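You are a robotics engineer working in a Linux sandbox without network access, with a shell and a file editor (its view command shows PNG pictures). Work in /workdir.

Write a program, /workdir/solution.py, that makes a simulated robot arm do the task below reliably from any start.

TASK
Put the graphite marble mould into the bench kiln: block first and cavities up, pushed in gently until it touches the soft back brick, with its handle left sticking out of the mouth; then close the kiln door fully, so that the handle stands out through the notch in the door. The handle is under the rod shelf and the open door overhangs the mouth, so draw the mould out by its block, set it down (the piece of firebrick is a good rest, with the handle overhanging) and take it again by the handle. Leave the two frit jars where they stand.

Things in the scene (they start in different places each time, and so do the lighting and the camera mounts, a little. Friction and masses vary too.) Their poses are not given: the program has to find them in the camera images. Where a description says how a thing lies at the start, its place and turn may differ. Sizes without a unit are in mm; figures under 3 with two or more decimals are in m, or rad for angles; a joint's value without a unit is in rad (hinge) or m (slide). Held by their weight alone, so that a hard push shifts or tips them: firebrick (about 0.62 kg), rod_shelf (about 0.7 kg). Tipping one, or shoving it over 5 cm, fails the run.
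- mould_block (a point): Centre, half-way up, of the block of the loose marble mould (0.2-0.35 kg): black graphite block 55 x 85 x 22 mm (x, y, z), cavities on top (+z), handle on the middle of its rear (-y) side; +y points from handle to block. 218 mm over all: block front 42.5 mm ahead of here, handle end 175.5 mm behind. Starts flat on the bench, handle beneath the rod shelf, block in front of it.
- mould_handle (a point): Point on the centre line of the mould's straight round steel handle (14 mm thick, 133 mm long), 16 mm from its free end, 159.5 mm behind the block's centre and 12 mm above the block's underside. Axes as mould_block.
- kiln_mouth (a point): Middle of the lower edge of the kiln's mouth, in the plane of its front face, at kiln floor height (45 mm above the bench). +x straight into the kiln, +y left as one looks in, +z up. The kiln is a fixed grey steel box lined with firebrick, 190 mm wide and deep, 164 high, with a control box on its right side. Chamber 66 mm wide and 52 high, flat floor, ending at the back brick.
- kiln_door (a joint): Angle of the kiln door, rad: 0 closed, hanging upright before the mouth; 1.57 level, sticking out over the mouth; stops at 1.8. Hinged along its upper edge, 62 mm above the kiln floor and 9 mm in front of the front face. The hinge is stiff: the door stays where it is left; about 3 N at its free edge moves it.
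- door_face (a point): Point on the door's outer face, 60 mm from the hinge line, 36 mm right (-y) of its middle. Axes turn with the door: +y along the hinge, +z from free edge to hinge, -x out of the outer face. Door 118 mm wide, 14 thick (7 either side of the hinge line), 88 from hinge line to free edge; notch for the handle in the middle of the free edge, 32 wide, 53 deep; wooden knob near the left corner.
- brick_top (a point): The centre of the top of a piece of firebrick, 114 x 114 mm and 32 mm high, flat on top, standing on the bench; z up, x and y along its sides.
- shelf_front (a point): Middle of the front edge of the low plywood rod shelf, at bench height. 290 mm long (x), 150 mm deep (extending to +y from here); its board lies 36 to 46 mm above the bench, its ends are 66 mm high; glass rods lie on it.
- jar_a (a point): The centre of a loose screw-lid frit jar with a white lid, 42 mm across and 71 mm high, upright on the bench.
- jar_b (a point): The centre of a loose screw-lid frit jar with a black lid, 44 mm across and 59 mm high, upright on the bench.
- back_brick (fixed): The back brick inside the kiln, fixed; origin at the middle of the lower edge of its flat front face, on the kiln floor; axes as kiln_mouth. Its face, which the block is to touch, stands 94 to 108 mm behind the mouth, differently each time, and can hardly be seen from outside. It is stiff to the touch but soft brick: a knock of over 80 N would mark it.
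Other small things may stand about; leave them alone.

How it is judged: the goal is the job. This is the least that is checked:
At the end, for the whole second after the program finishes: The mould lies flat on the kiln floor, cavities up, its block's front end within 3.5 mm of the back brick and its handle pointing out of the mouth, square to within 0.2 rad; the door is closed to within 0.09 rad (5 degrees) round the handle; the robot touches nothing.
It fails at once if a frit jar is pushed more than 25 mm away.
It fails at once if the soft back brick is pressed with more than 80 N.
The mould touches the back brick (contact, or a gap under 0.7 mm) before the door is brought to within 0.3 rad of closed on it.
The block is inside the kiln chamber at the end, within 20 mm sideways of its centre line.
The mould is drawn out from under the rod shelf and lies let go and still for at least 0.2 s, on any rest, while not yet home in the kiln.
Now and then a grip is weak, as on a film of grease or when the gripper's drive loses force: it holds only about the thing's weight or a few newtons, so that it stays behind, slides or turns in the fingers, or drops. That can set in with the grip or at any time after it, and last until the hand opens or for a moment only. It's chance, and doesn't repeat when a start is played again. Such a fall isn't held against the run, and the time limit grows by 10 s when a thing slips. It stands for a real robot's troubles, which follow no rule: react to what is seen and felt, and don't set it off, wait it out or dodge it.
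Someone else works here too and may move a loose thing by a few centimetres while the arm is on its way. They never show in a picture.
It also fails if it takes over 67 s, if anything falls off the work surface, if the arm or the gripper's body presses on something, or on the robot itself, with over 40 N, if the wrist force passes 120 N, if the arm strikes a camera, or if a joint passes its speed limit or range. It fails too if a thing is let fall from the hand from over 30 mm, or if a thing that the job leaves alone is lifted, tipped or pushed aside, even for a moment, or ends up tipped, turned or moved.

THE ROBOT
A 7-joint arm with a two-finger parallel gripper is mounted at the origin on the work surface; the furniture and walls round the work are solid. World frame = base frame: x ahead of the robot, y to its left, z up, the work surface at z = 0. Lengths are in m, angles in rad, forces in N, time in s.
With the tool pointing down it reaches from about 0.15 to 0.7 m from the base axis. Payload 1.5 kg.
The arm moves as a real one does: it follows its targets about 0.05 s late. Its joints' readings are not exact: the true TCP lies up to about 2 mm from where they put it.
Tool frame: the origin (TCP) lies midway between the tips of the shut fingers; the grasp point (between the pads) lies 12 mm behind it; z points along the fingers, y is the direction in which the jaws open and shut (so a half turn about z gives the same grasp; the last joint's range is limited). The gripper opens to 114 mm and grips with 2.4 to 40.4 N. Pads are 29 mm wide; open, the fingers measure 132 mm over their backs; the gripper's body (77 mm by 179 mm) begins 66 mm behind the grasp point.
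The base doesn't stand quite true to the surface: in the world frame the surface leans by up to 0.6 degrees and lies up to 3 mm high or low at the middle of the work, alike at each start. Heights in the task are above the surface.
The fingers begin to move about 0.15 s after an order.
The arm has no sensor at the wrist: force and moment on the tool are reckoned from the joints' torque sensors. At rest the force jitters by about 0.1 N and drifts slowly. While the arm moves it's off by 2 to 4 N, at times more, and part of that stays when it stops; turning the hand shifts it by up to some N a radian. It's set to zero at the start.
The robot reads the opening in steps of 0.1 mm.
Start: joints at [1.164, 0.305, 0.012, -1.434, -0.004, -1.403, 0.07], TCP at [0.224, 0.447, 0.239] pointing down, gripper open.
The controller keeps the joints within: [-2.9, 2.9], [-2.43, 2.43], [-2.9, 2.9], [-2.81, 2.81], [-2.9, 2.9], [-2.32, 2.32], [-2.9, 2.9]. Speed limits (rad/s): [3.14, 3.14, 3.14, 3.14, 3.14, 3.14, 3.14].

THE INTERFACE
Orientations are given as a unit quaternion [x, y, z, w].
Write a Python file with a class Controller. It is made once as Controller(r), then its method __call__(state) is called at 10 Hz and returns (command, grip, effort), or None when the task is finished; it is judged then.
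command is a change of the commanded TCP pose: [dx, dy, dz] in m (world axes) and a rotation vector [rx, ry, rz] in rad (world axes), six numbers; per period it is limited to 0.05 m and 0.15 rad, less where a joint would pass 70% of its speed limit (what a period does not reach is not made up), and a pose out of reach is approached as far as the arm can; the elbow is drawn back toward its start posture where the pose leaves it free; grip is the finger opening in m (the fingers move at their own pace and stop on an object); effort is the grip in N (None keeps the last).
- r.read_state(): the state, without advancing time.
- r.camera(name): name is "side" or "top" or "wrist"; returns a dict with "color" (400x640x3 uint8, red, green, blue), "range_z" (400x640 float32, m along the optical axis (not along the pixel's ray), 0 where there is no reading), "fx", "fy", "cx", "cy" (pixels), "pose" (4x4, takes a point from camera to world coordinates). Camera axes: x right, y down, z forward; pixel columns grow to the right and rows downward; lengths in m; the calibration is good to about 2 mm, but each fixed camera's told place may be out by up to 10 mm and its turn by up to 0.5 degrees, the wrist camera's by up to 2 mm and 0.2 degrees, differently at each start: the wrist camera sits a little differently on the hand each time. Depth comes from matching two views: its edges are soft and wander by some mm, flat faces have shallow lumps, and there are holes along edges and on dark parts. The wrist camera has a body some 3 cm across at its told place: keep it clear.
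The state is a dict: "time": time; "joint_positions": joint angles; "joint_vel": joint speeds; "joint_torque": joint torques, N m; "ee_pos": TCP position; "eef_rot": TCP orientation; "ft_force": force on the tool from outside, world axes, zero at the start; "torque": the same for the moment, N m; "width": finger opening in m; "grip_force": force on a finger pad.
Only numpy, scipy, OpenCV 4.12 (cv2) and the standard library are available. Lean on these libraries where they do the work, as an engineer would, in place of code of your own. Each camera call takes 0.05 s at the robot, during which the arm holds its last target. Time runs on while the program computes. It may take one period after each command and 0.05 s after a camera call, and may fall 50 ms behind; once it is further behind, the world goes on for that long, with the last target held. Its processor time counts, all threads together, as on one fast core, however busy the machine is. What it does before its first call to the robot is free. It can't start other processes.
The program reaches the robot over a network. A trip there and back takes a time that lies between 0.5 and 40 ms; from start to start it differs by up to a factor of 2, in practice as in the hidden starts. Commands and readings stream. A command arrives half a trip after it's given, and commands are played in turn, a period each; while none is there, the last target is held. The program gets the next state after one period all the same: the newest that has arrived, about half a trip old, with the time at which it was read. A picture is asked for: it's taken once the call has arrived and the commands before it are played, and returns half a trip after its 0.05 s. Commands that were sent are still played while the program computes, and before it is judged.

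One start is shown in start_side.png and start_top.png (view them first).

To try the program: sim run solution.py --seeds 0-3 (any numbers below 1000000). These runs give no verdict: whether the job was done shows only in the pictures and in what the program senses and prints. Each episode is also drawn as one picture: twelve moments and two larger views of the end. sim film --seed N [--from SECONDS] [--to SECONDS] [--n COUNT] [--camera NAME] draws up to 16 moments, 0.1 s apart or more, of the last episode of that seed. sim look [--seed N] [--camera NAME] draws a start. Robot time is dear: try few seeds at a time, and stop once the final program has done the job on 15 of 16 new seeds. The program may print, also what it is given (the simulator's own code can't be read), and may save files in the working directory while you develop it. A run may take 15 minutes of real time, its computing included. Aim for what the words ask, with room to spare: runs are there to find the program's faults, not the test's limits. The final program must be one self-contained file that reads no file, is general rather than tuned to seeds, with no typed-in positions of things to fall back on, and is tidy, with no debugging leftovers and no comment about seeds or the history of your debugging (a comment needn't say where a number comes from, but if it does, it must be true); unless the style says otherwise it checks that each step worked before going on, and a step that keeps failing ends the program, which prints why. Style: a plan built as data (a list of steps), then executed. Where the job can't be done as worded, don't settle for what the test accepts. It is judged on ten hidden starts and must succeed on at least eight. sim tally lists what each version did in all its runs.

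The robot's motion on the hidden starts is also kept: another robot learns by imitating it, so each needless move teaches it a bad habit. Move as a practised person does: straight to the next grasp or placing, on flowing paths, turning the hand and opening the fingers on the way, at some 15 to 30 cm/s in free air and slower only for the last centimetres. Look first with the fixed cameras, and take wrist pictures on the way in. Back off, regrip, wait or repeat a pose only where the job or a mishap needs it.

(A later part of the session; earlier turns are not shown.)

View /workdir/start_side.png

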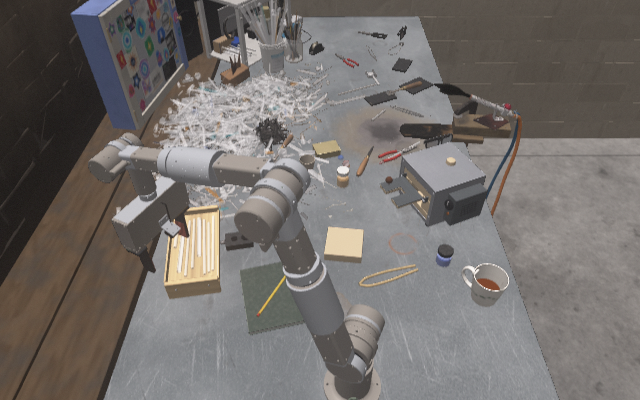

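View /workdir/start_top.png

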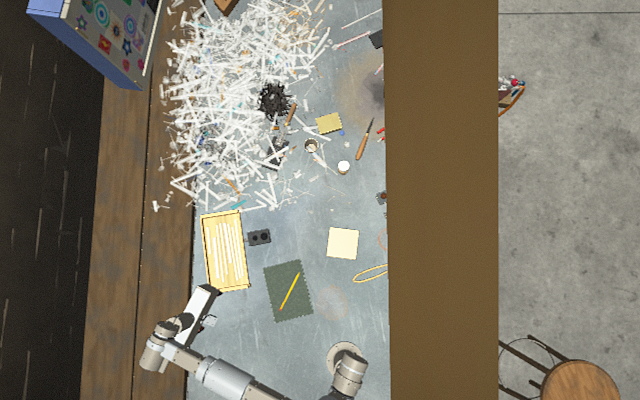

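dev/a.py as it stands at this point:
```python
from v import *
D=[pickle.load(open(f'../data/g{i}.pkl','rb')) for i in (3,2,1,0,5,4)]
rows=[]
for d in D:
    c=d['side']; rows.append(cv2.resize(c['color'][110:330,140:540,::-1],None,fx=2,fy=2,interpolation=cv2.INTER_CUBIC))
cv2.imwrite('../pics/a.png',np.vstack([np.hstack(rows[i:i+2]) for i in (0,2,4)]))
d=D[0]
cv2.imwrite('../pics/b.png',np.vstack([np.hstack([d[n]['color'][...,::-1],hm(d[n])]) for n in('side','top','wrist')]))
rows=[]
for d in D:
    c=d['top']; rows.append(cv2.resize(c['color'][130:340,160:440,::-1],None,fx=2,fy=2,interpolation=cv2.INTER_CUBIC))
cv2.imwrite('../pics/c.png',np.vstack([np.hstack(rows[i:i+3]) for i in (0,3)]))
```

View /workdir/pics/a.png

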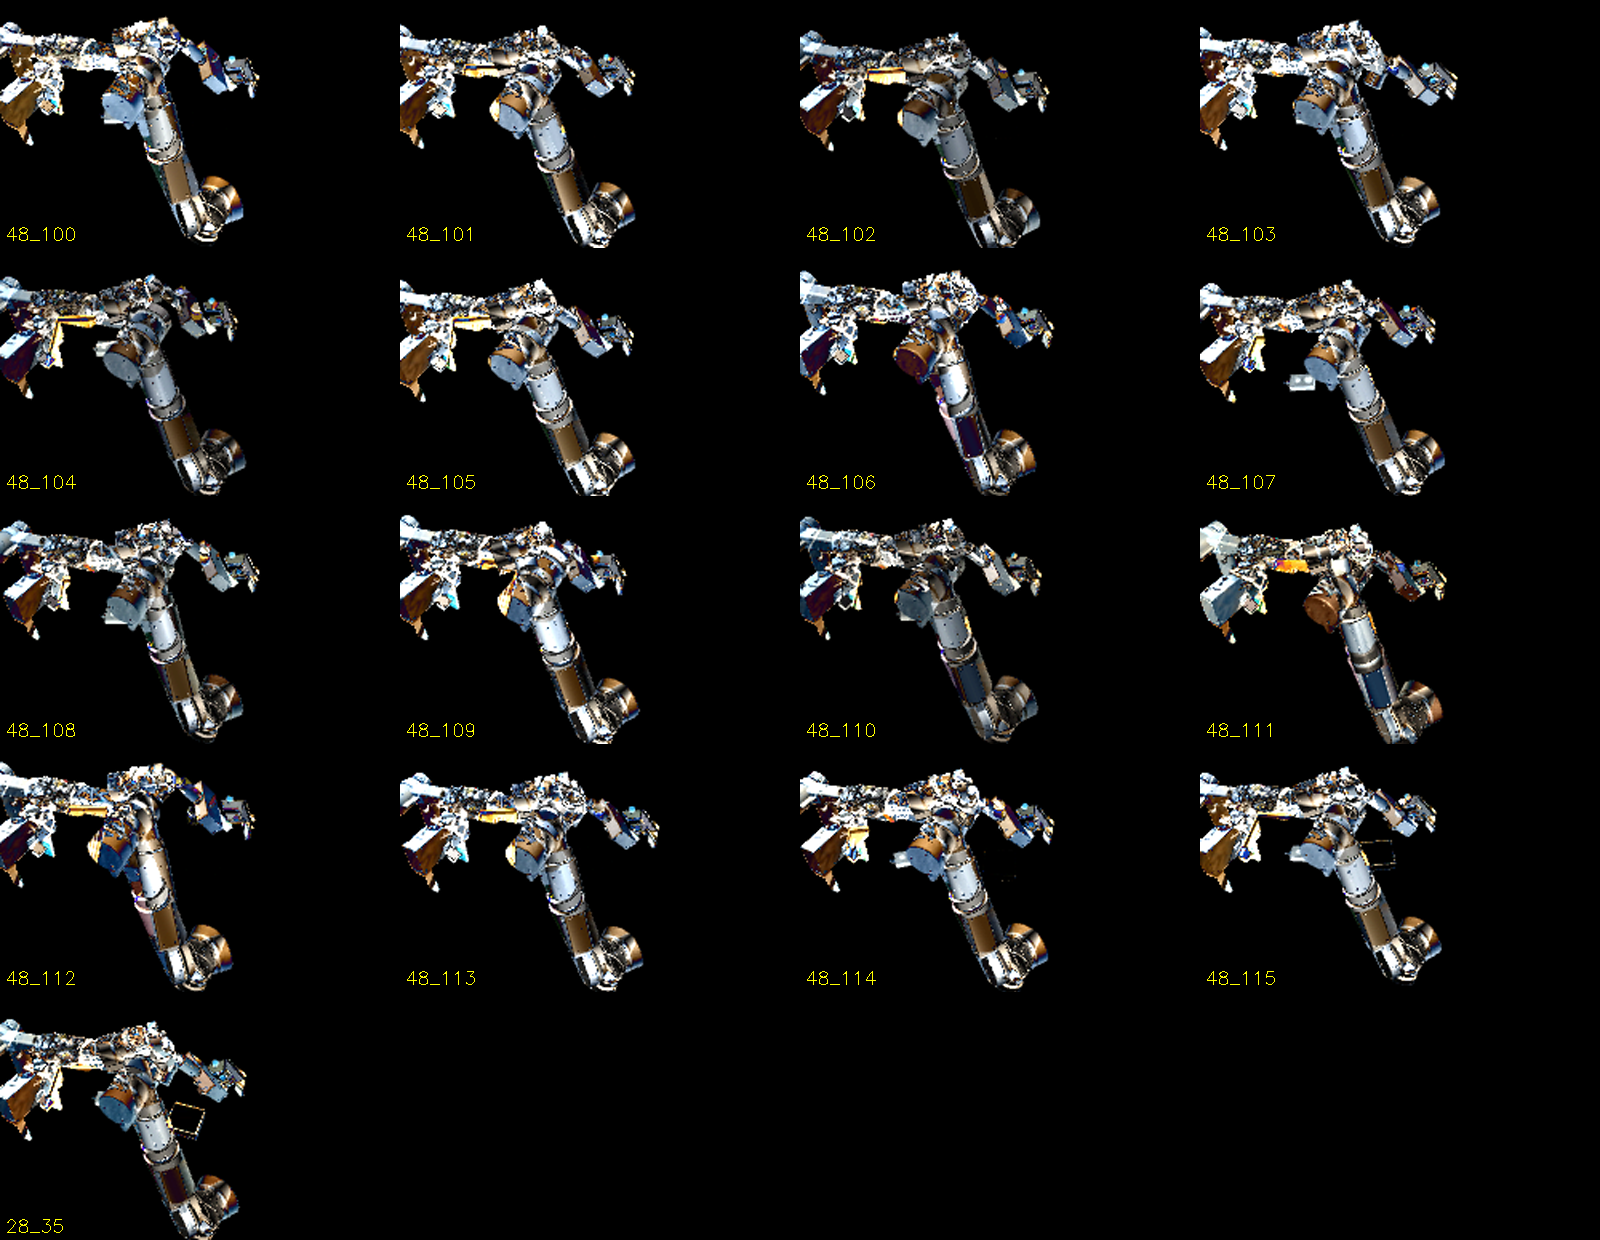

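```bash
cd /workdir && sim film --help; sim film --seed 115 --from 0 --to 21 --n 2 --camera top; sim look --seed 115 --camera top; ls -t pics | head -3; python3 -c "
import cv2,glob,os
for f in sorted(glob.glob('pics/*.png'),key=os.path.getmtime)[-2:]: print(f,cv2.imread(f).shape)"
```

```text
usage: sim film [-h] [--seed SEED] [--from START] [--to STOP] [--n N]
                [--camera CAMERA]

options:
  -h, --help       show this help message and exit
  --seed SEED
  --from START
  --to STOP
  --n N
  --camera CAMERA
picture: /workdir/pics/part_0_115.png
picture: /workdir/pics/look_51.png
look_51.png
part_0_115.png
a.png
pics/part_0_115.png (450, 1200, 3)
pics/look_51.png (400, 640, 3)
```

```bash
cd /workdir && for s in 100 101 102 103 104 105 106 107 108 109 110 111 112 113 114 115; do p=$(sim film --seed $s --from 0 --to 0.1 --n 2 --camera top | awk '{print $2}'); cp $p pics/s_$s.png; done
python3 - <<'E'
import cv2,numpy as np
T=[]
for s in range(100,116):
    a=cv2.imread(f'pics/s_{s}.png')[:450,:600].astype(int);b=cv2.imread(f'pics/film_48_{s}.png')[675:1125,600:1200].astype(int)
    d=np.clip(abs(a-b)*3+b*.15,0,255).astype(np.uint8)[110:410,90:490].copy()
    cv2.putText(d,str(s),(5,290),0,.6,(0,255,255),1);T.append(d)
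cv2.imwrite('pics/a.png',np.vstack([np.hstack(T[i:i+4]) for i in range(0,16,4)]))
E
```

View /workdir/pics/a.png

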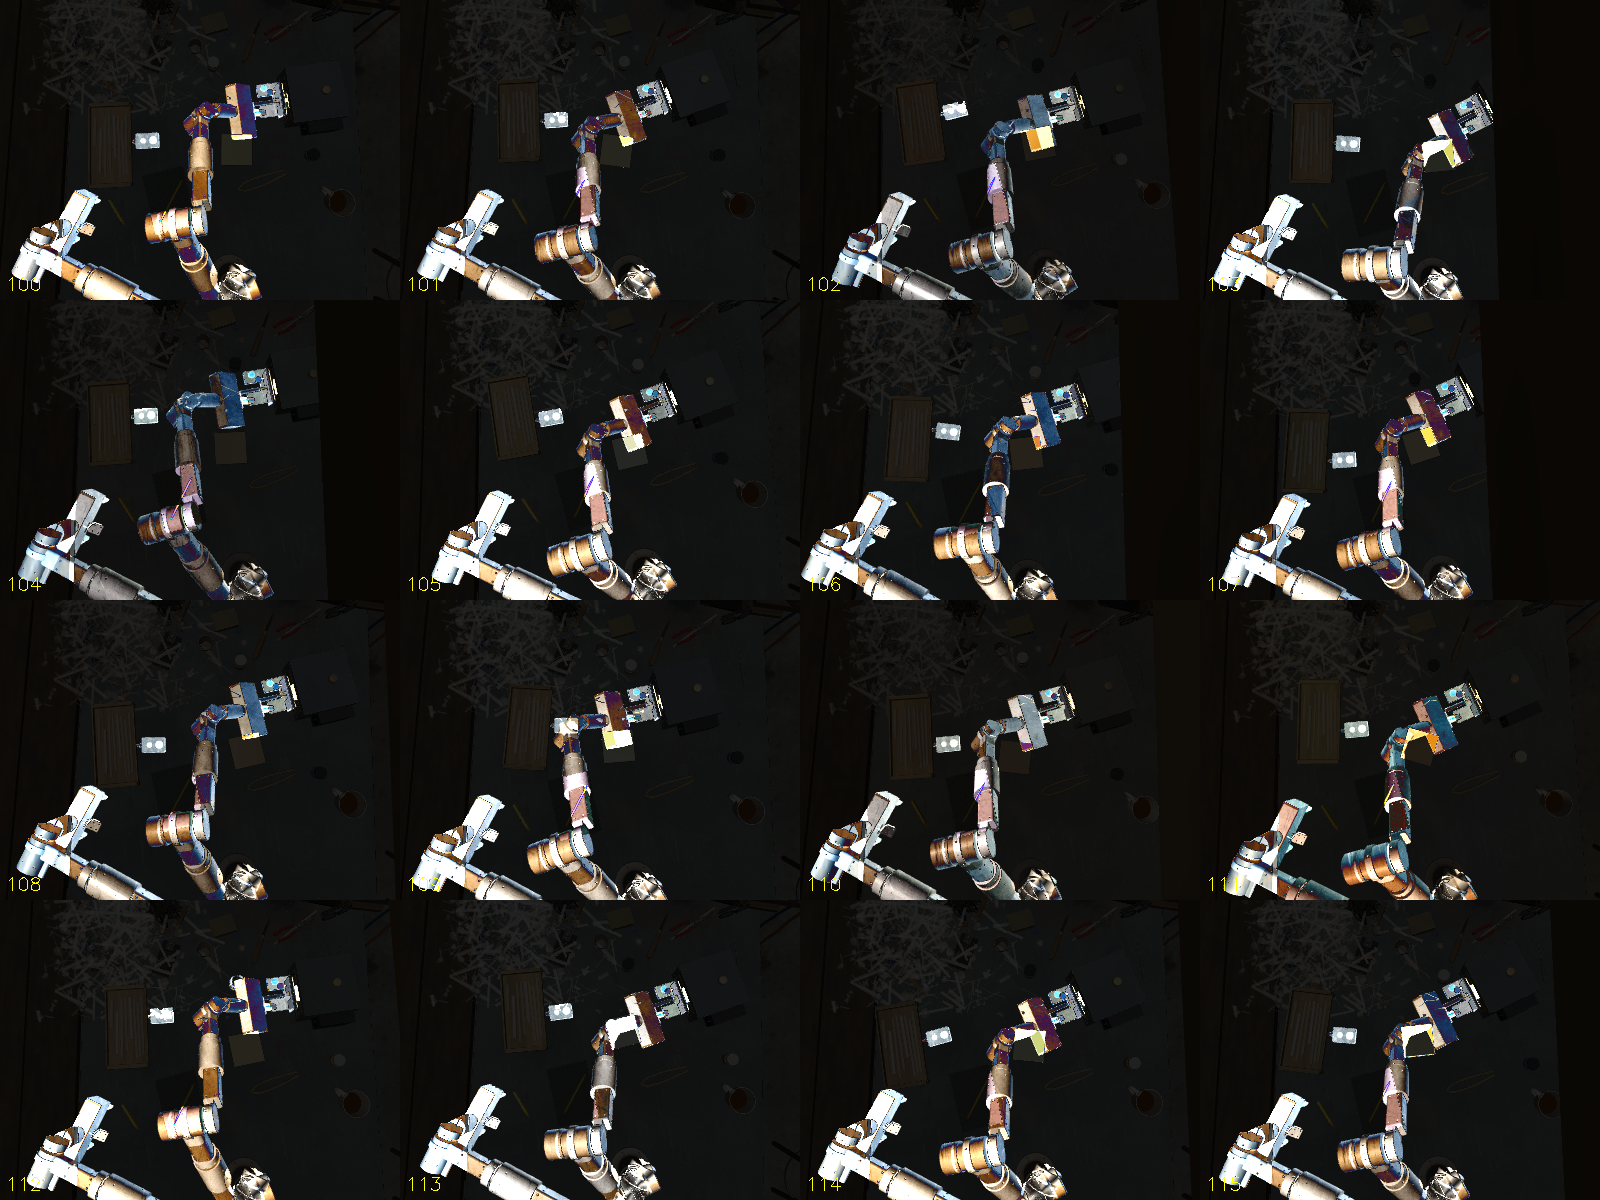

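```bash
cd /workdir && p=$(sim film --seed 112 --from 8 --to 21 --n 16 --camera top | awk '{print $2}'); cp $p pics/b.png;  p=$(sim film --seed 112 --from 8 --to 21 --n 16 --camera wrist | awk '{print $2}'); cp $p pics/c.png; p=$(sim film --seed 115 --from 3 --to 12 --n 16 --camera side | awk '{print $2}'); cp $p pics/d.png
```

View /workdir/pics/b.png

View /workdir/pics/c.png

View /workdir/pics/d.png

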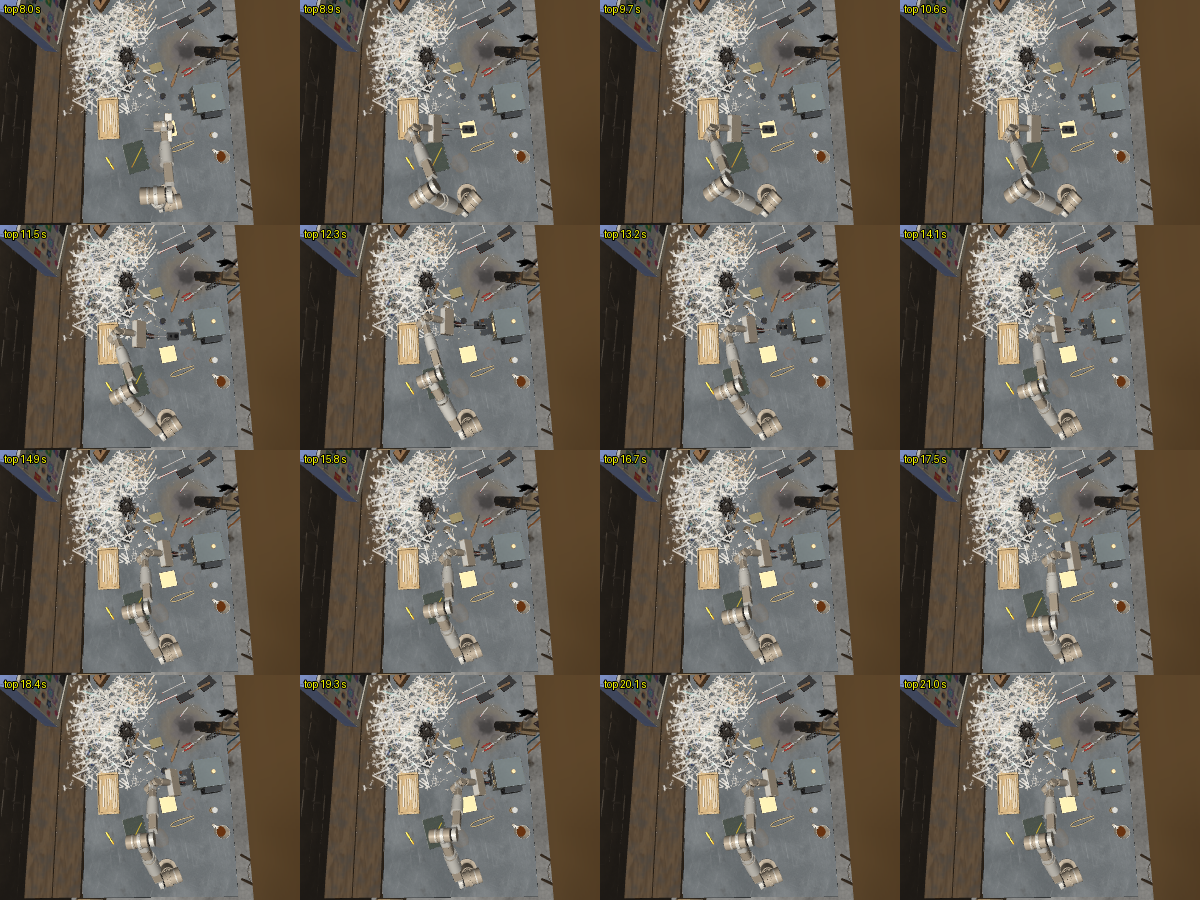

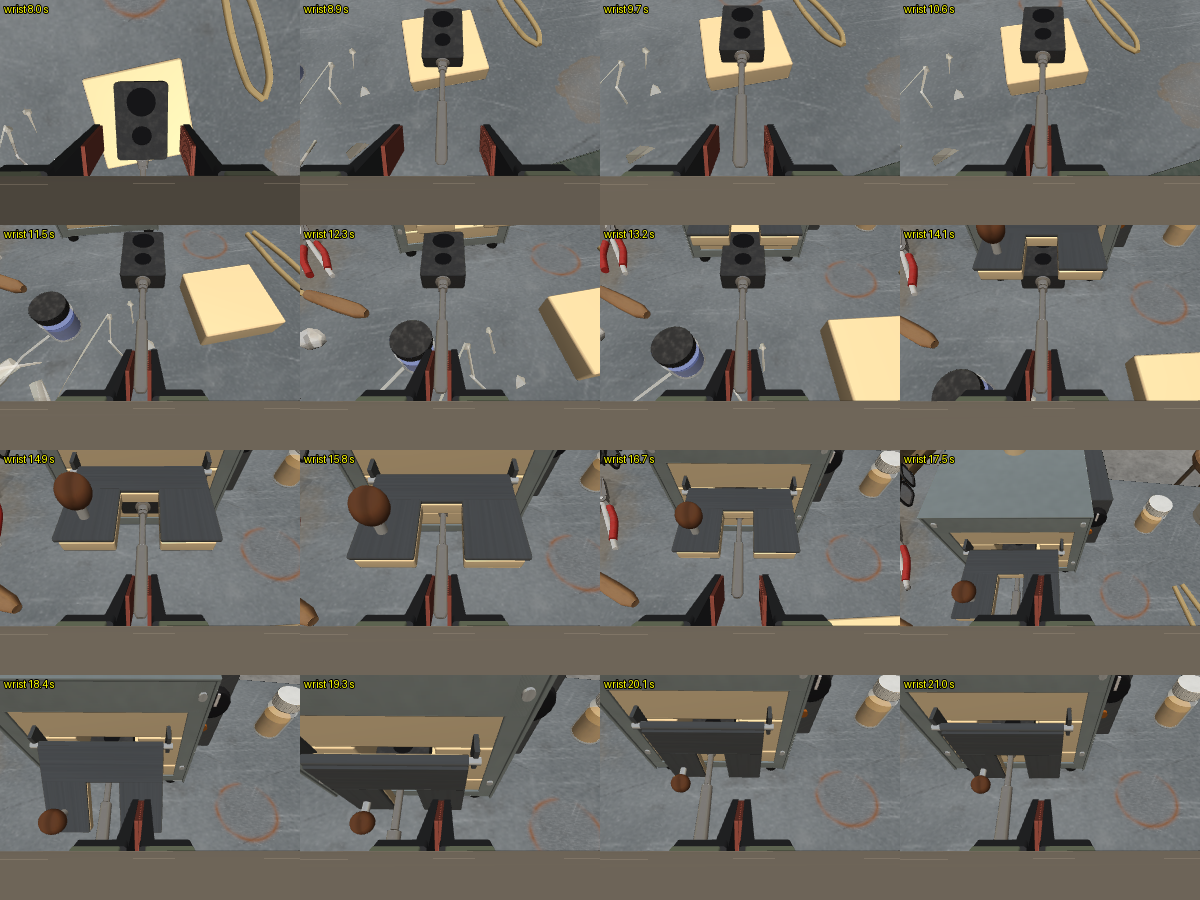

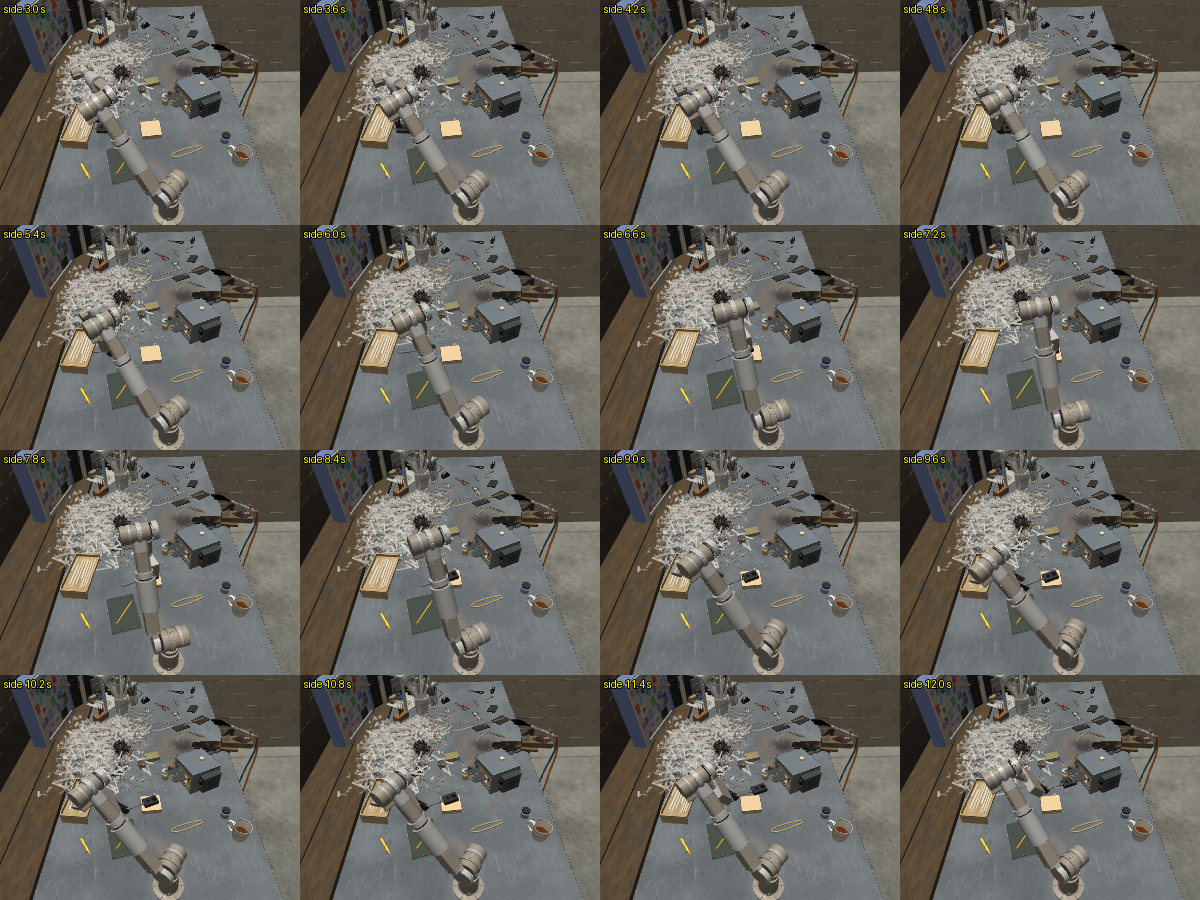

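```bash
cd /workdir && p=$(sim film --seed 112 --from 11.7 --to 14.7 --n 16 --camera wrist | awk '{print $2}'); cp $p pics/c.png
python3 - <<'E'
import cv2,numpy as np,subprocess
def two(s,a,b,cam):
    p=subprocess.run(f'sim film --seed {s} --from {a} --to {b} --n 2 --camera {cam}'.split(),capture_output=True,text=True).stdout.split()[1]
    im=cv2.imread(p);return im[:450,:600],im[:450,600:]
T=[]
for a,b in ((11.5,12.0),(12.3,12.6),(12.9,13.2),(13.6,14.0),(14.5,16.7),(18.4,19.3)):
    for t,im in zip((a,b),two(112,a,b,'top')):
        d=cv2.resize(im[160:240,290:390],None,fx=4,fy=4,interpolation=cv2.INTER_CUBIC);cv2.putText(d,str(t),(5,20),0,.6,(0,255,255),1)
        cv2.drawMarker(d,(142,128),(0,0,255),0,10);T.append(d)
cv2.imwrite('pics/a.png',np.vstack([np.hstack(T[i:i+4]) for i in range(0,12,4)]))
# firebrick in 115: changed pixels in the brick's neighbourhood over time
ref=two(115,0,0.1,'top')[0].astype(int);T=[]
for a,b in ((5.5,6.0),(8.8,9.3),(9.8,10.3),(10.8,11.3)):
    for t,im in zip((a,b),two(115,a,b,'top')):
        d=np.clip(abs(im-ref)*3+im*.3,0,255).astype(np.uint8)
        d=cv2.resize(d[210:290,260:360],None,fx=4,fy=4,interpolation=cv2.INTER_CUBIC);cv2.putText(d,str(t),(5,20),0,.6,(0,255,255),1);T.append(d)
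cv2.imwrite('pics/d.png',np.vstack([np.hstack(T[i:i+4]) for i in range(0,8,4)]))
E
ls data | wc -l; ls data | head -80; ls dev
```

View /workdir/pics/a.png

View /workdir/pics/c.png

View /workdir/pics/d.png

```text
35
ex.pkl
ex0.pkl
ex1.pkl
g0.pkl
g1.pkl
g2.pkl
g3.pkl
g4.pkl
g5.pkl
r011156.pkl
r012963.pkl
r015190.pkl
r079121.pkl
r094047.pkl
r099930.pkl
r165916.pkl
r169680.pkl
r183187.pkl
r274773.pkl
r284753.pkl
r351337.pkl
r436189.pkl
r530514.pkl
r533030.pkl
r564833.pkl
r566133.pkl
r612952.pkl
r644381.pkl
r743032.pkl
r766968.pkl
r769362.pkl
r783291.pkl
r809035.pkl
r894972.pkl
r945826.pkl
a.py
b.py
c.py
d.py
e.py
ed.py
explore.py
explore2.py
f.py
g.py
go.sh
grab.py
inj.sh
inj_25.py
inj_25.txt
inj_30.py
inj_30.txt
inj_31.py
inj_31.txt
inj_32.py
inj_32.txt
inj_33.py
inj_33.txt
inj_34.py
inj_34.txt
inj_35.py
inj_35.txt
inj_36.py
inj_36.txt
inj_40.py
inj_40.txt
inj_41.py
inj_41.txt
inj_42.py
inj_42.txt
logged.py
show.py
t1.py
tail.py
v.py
```

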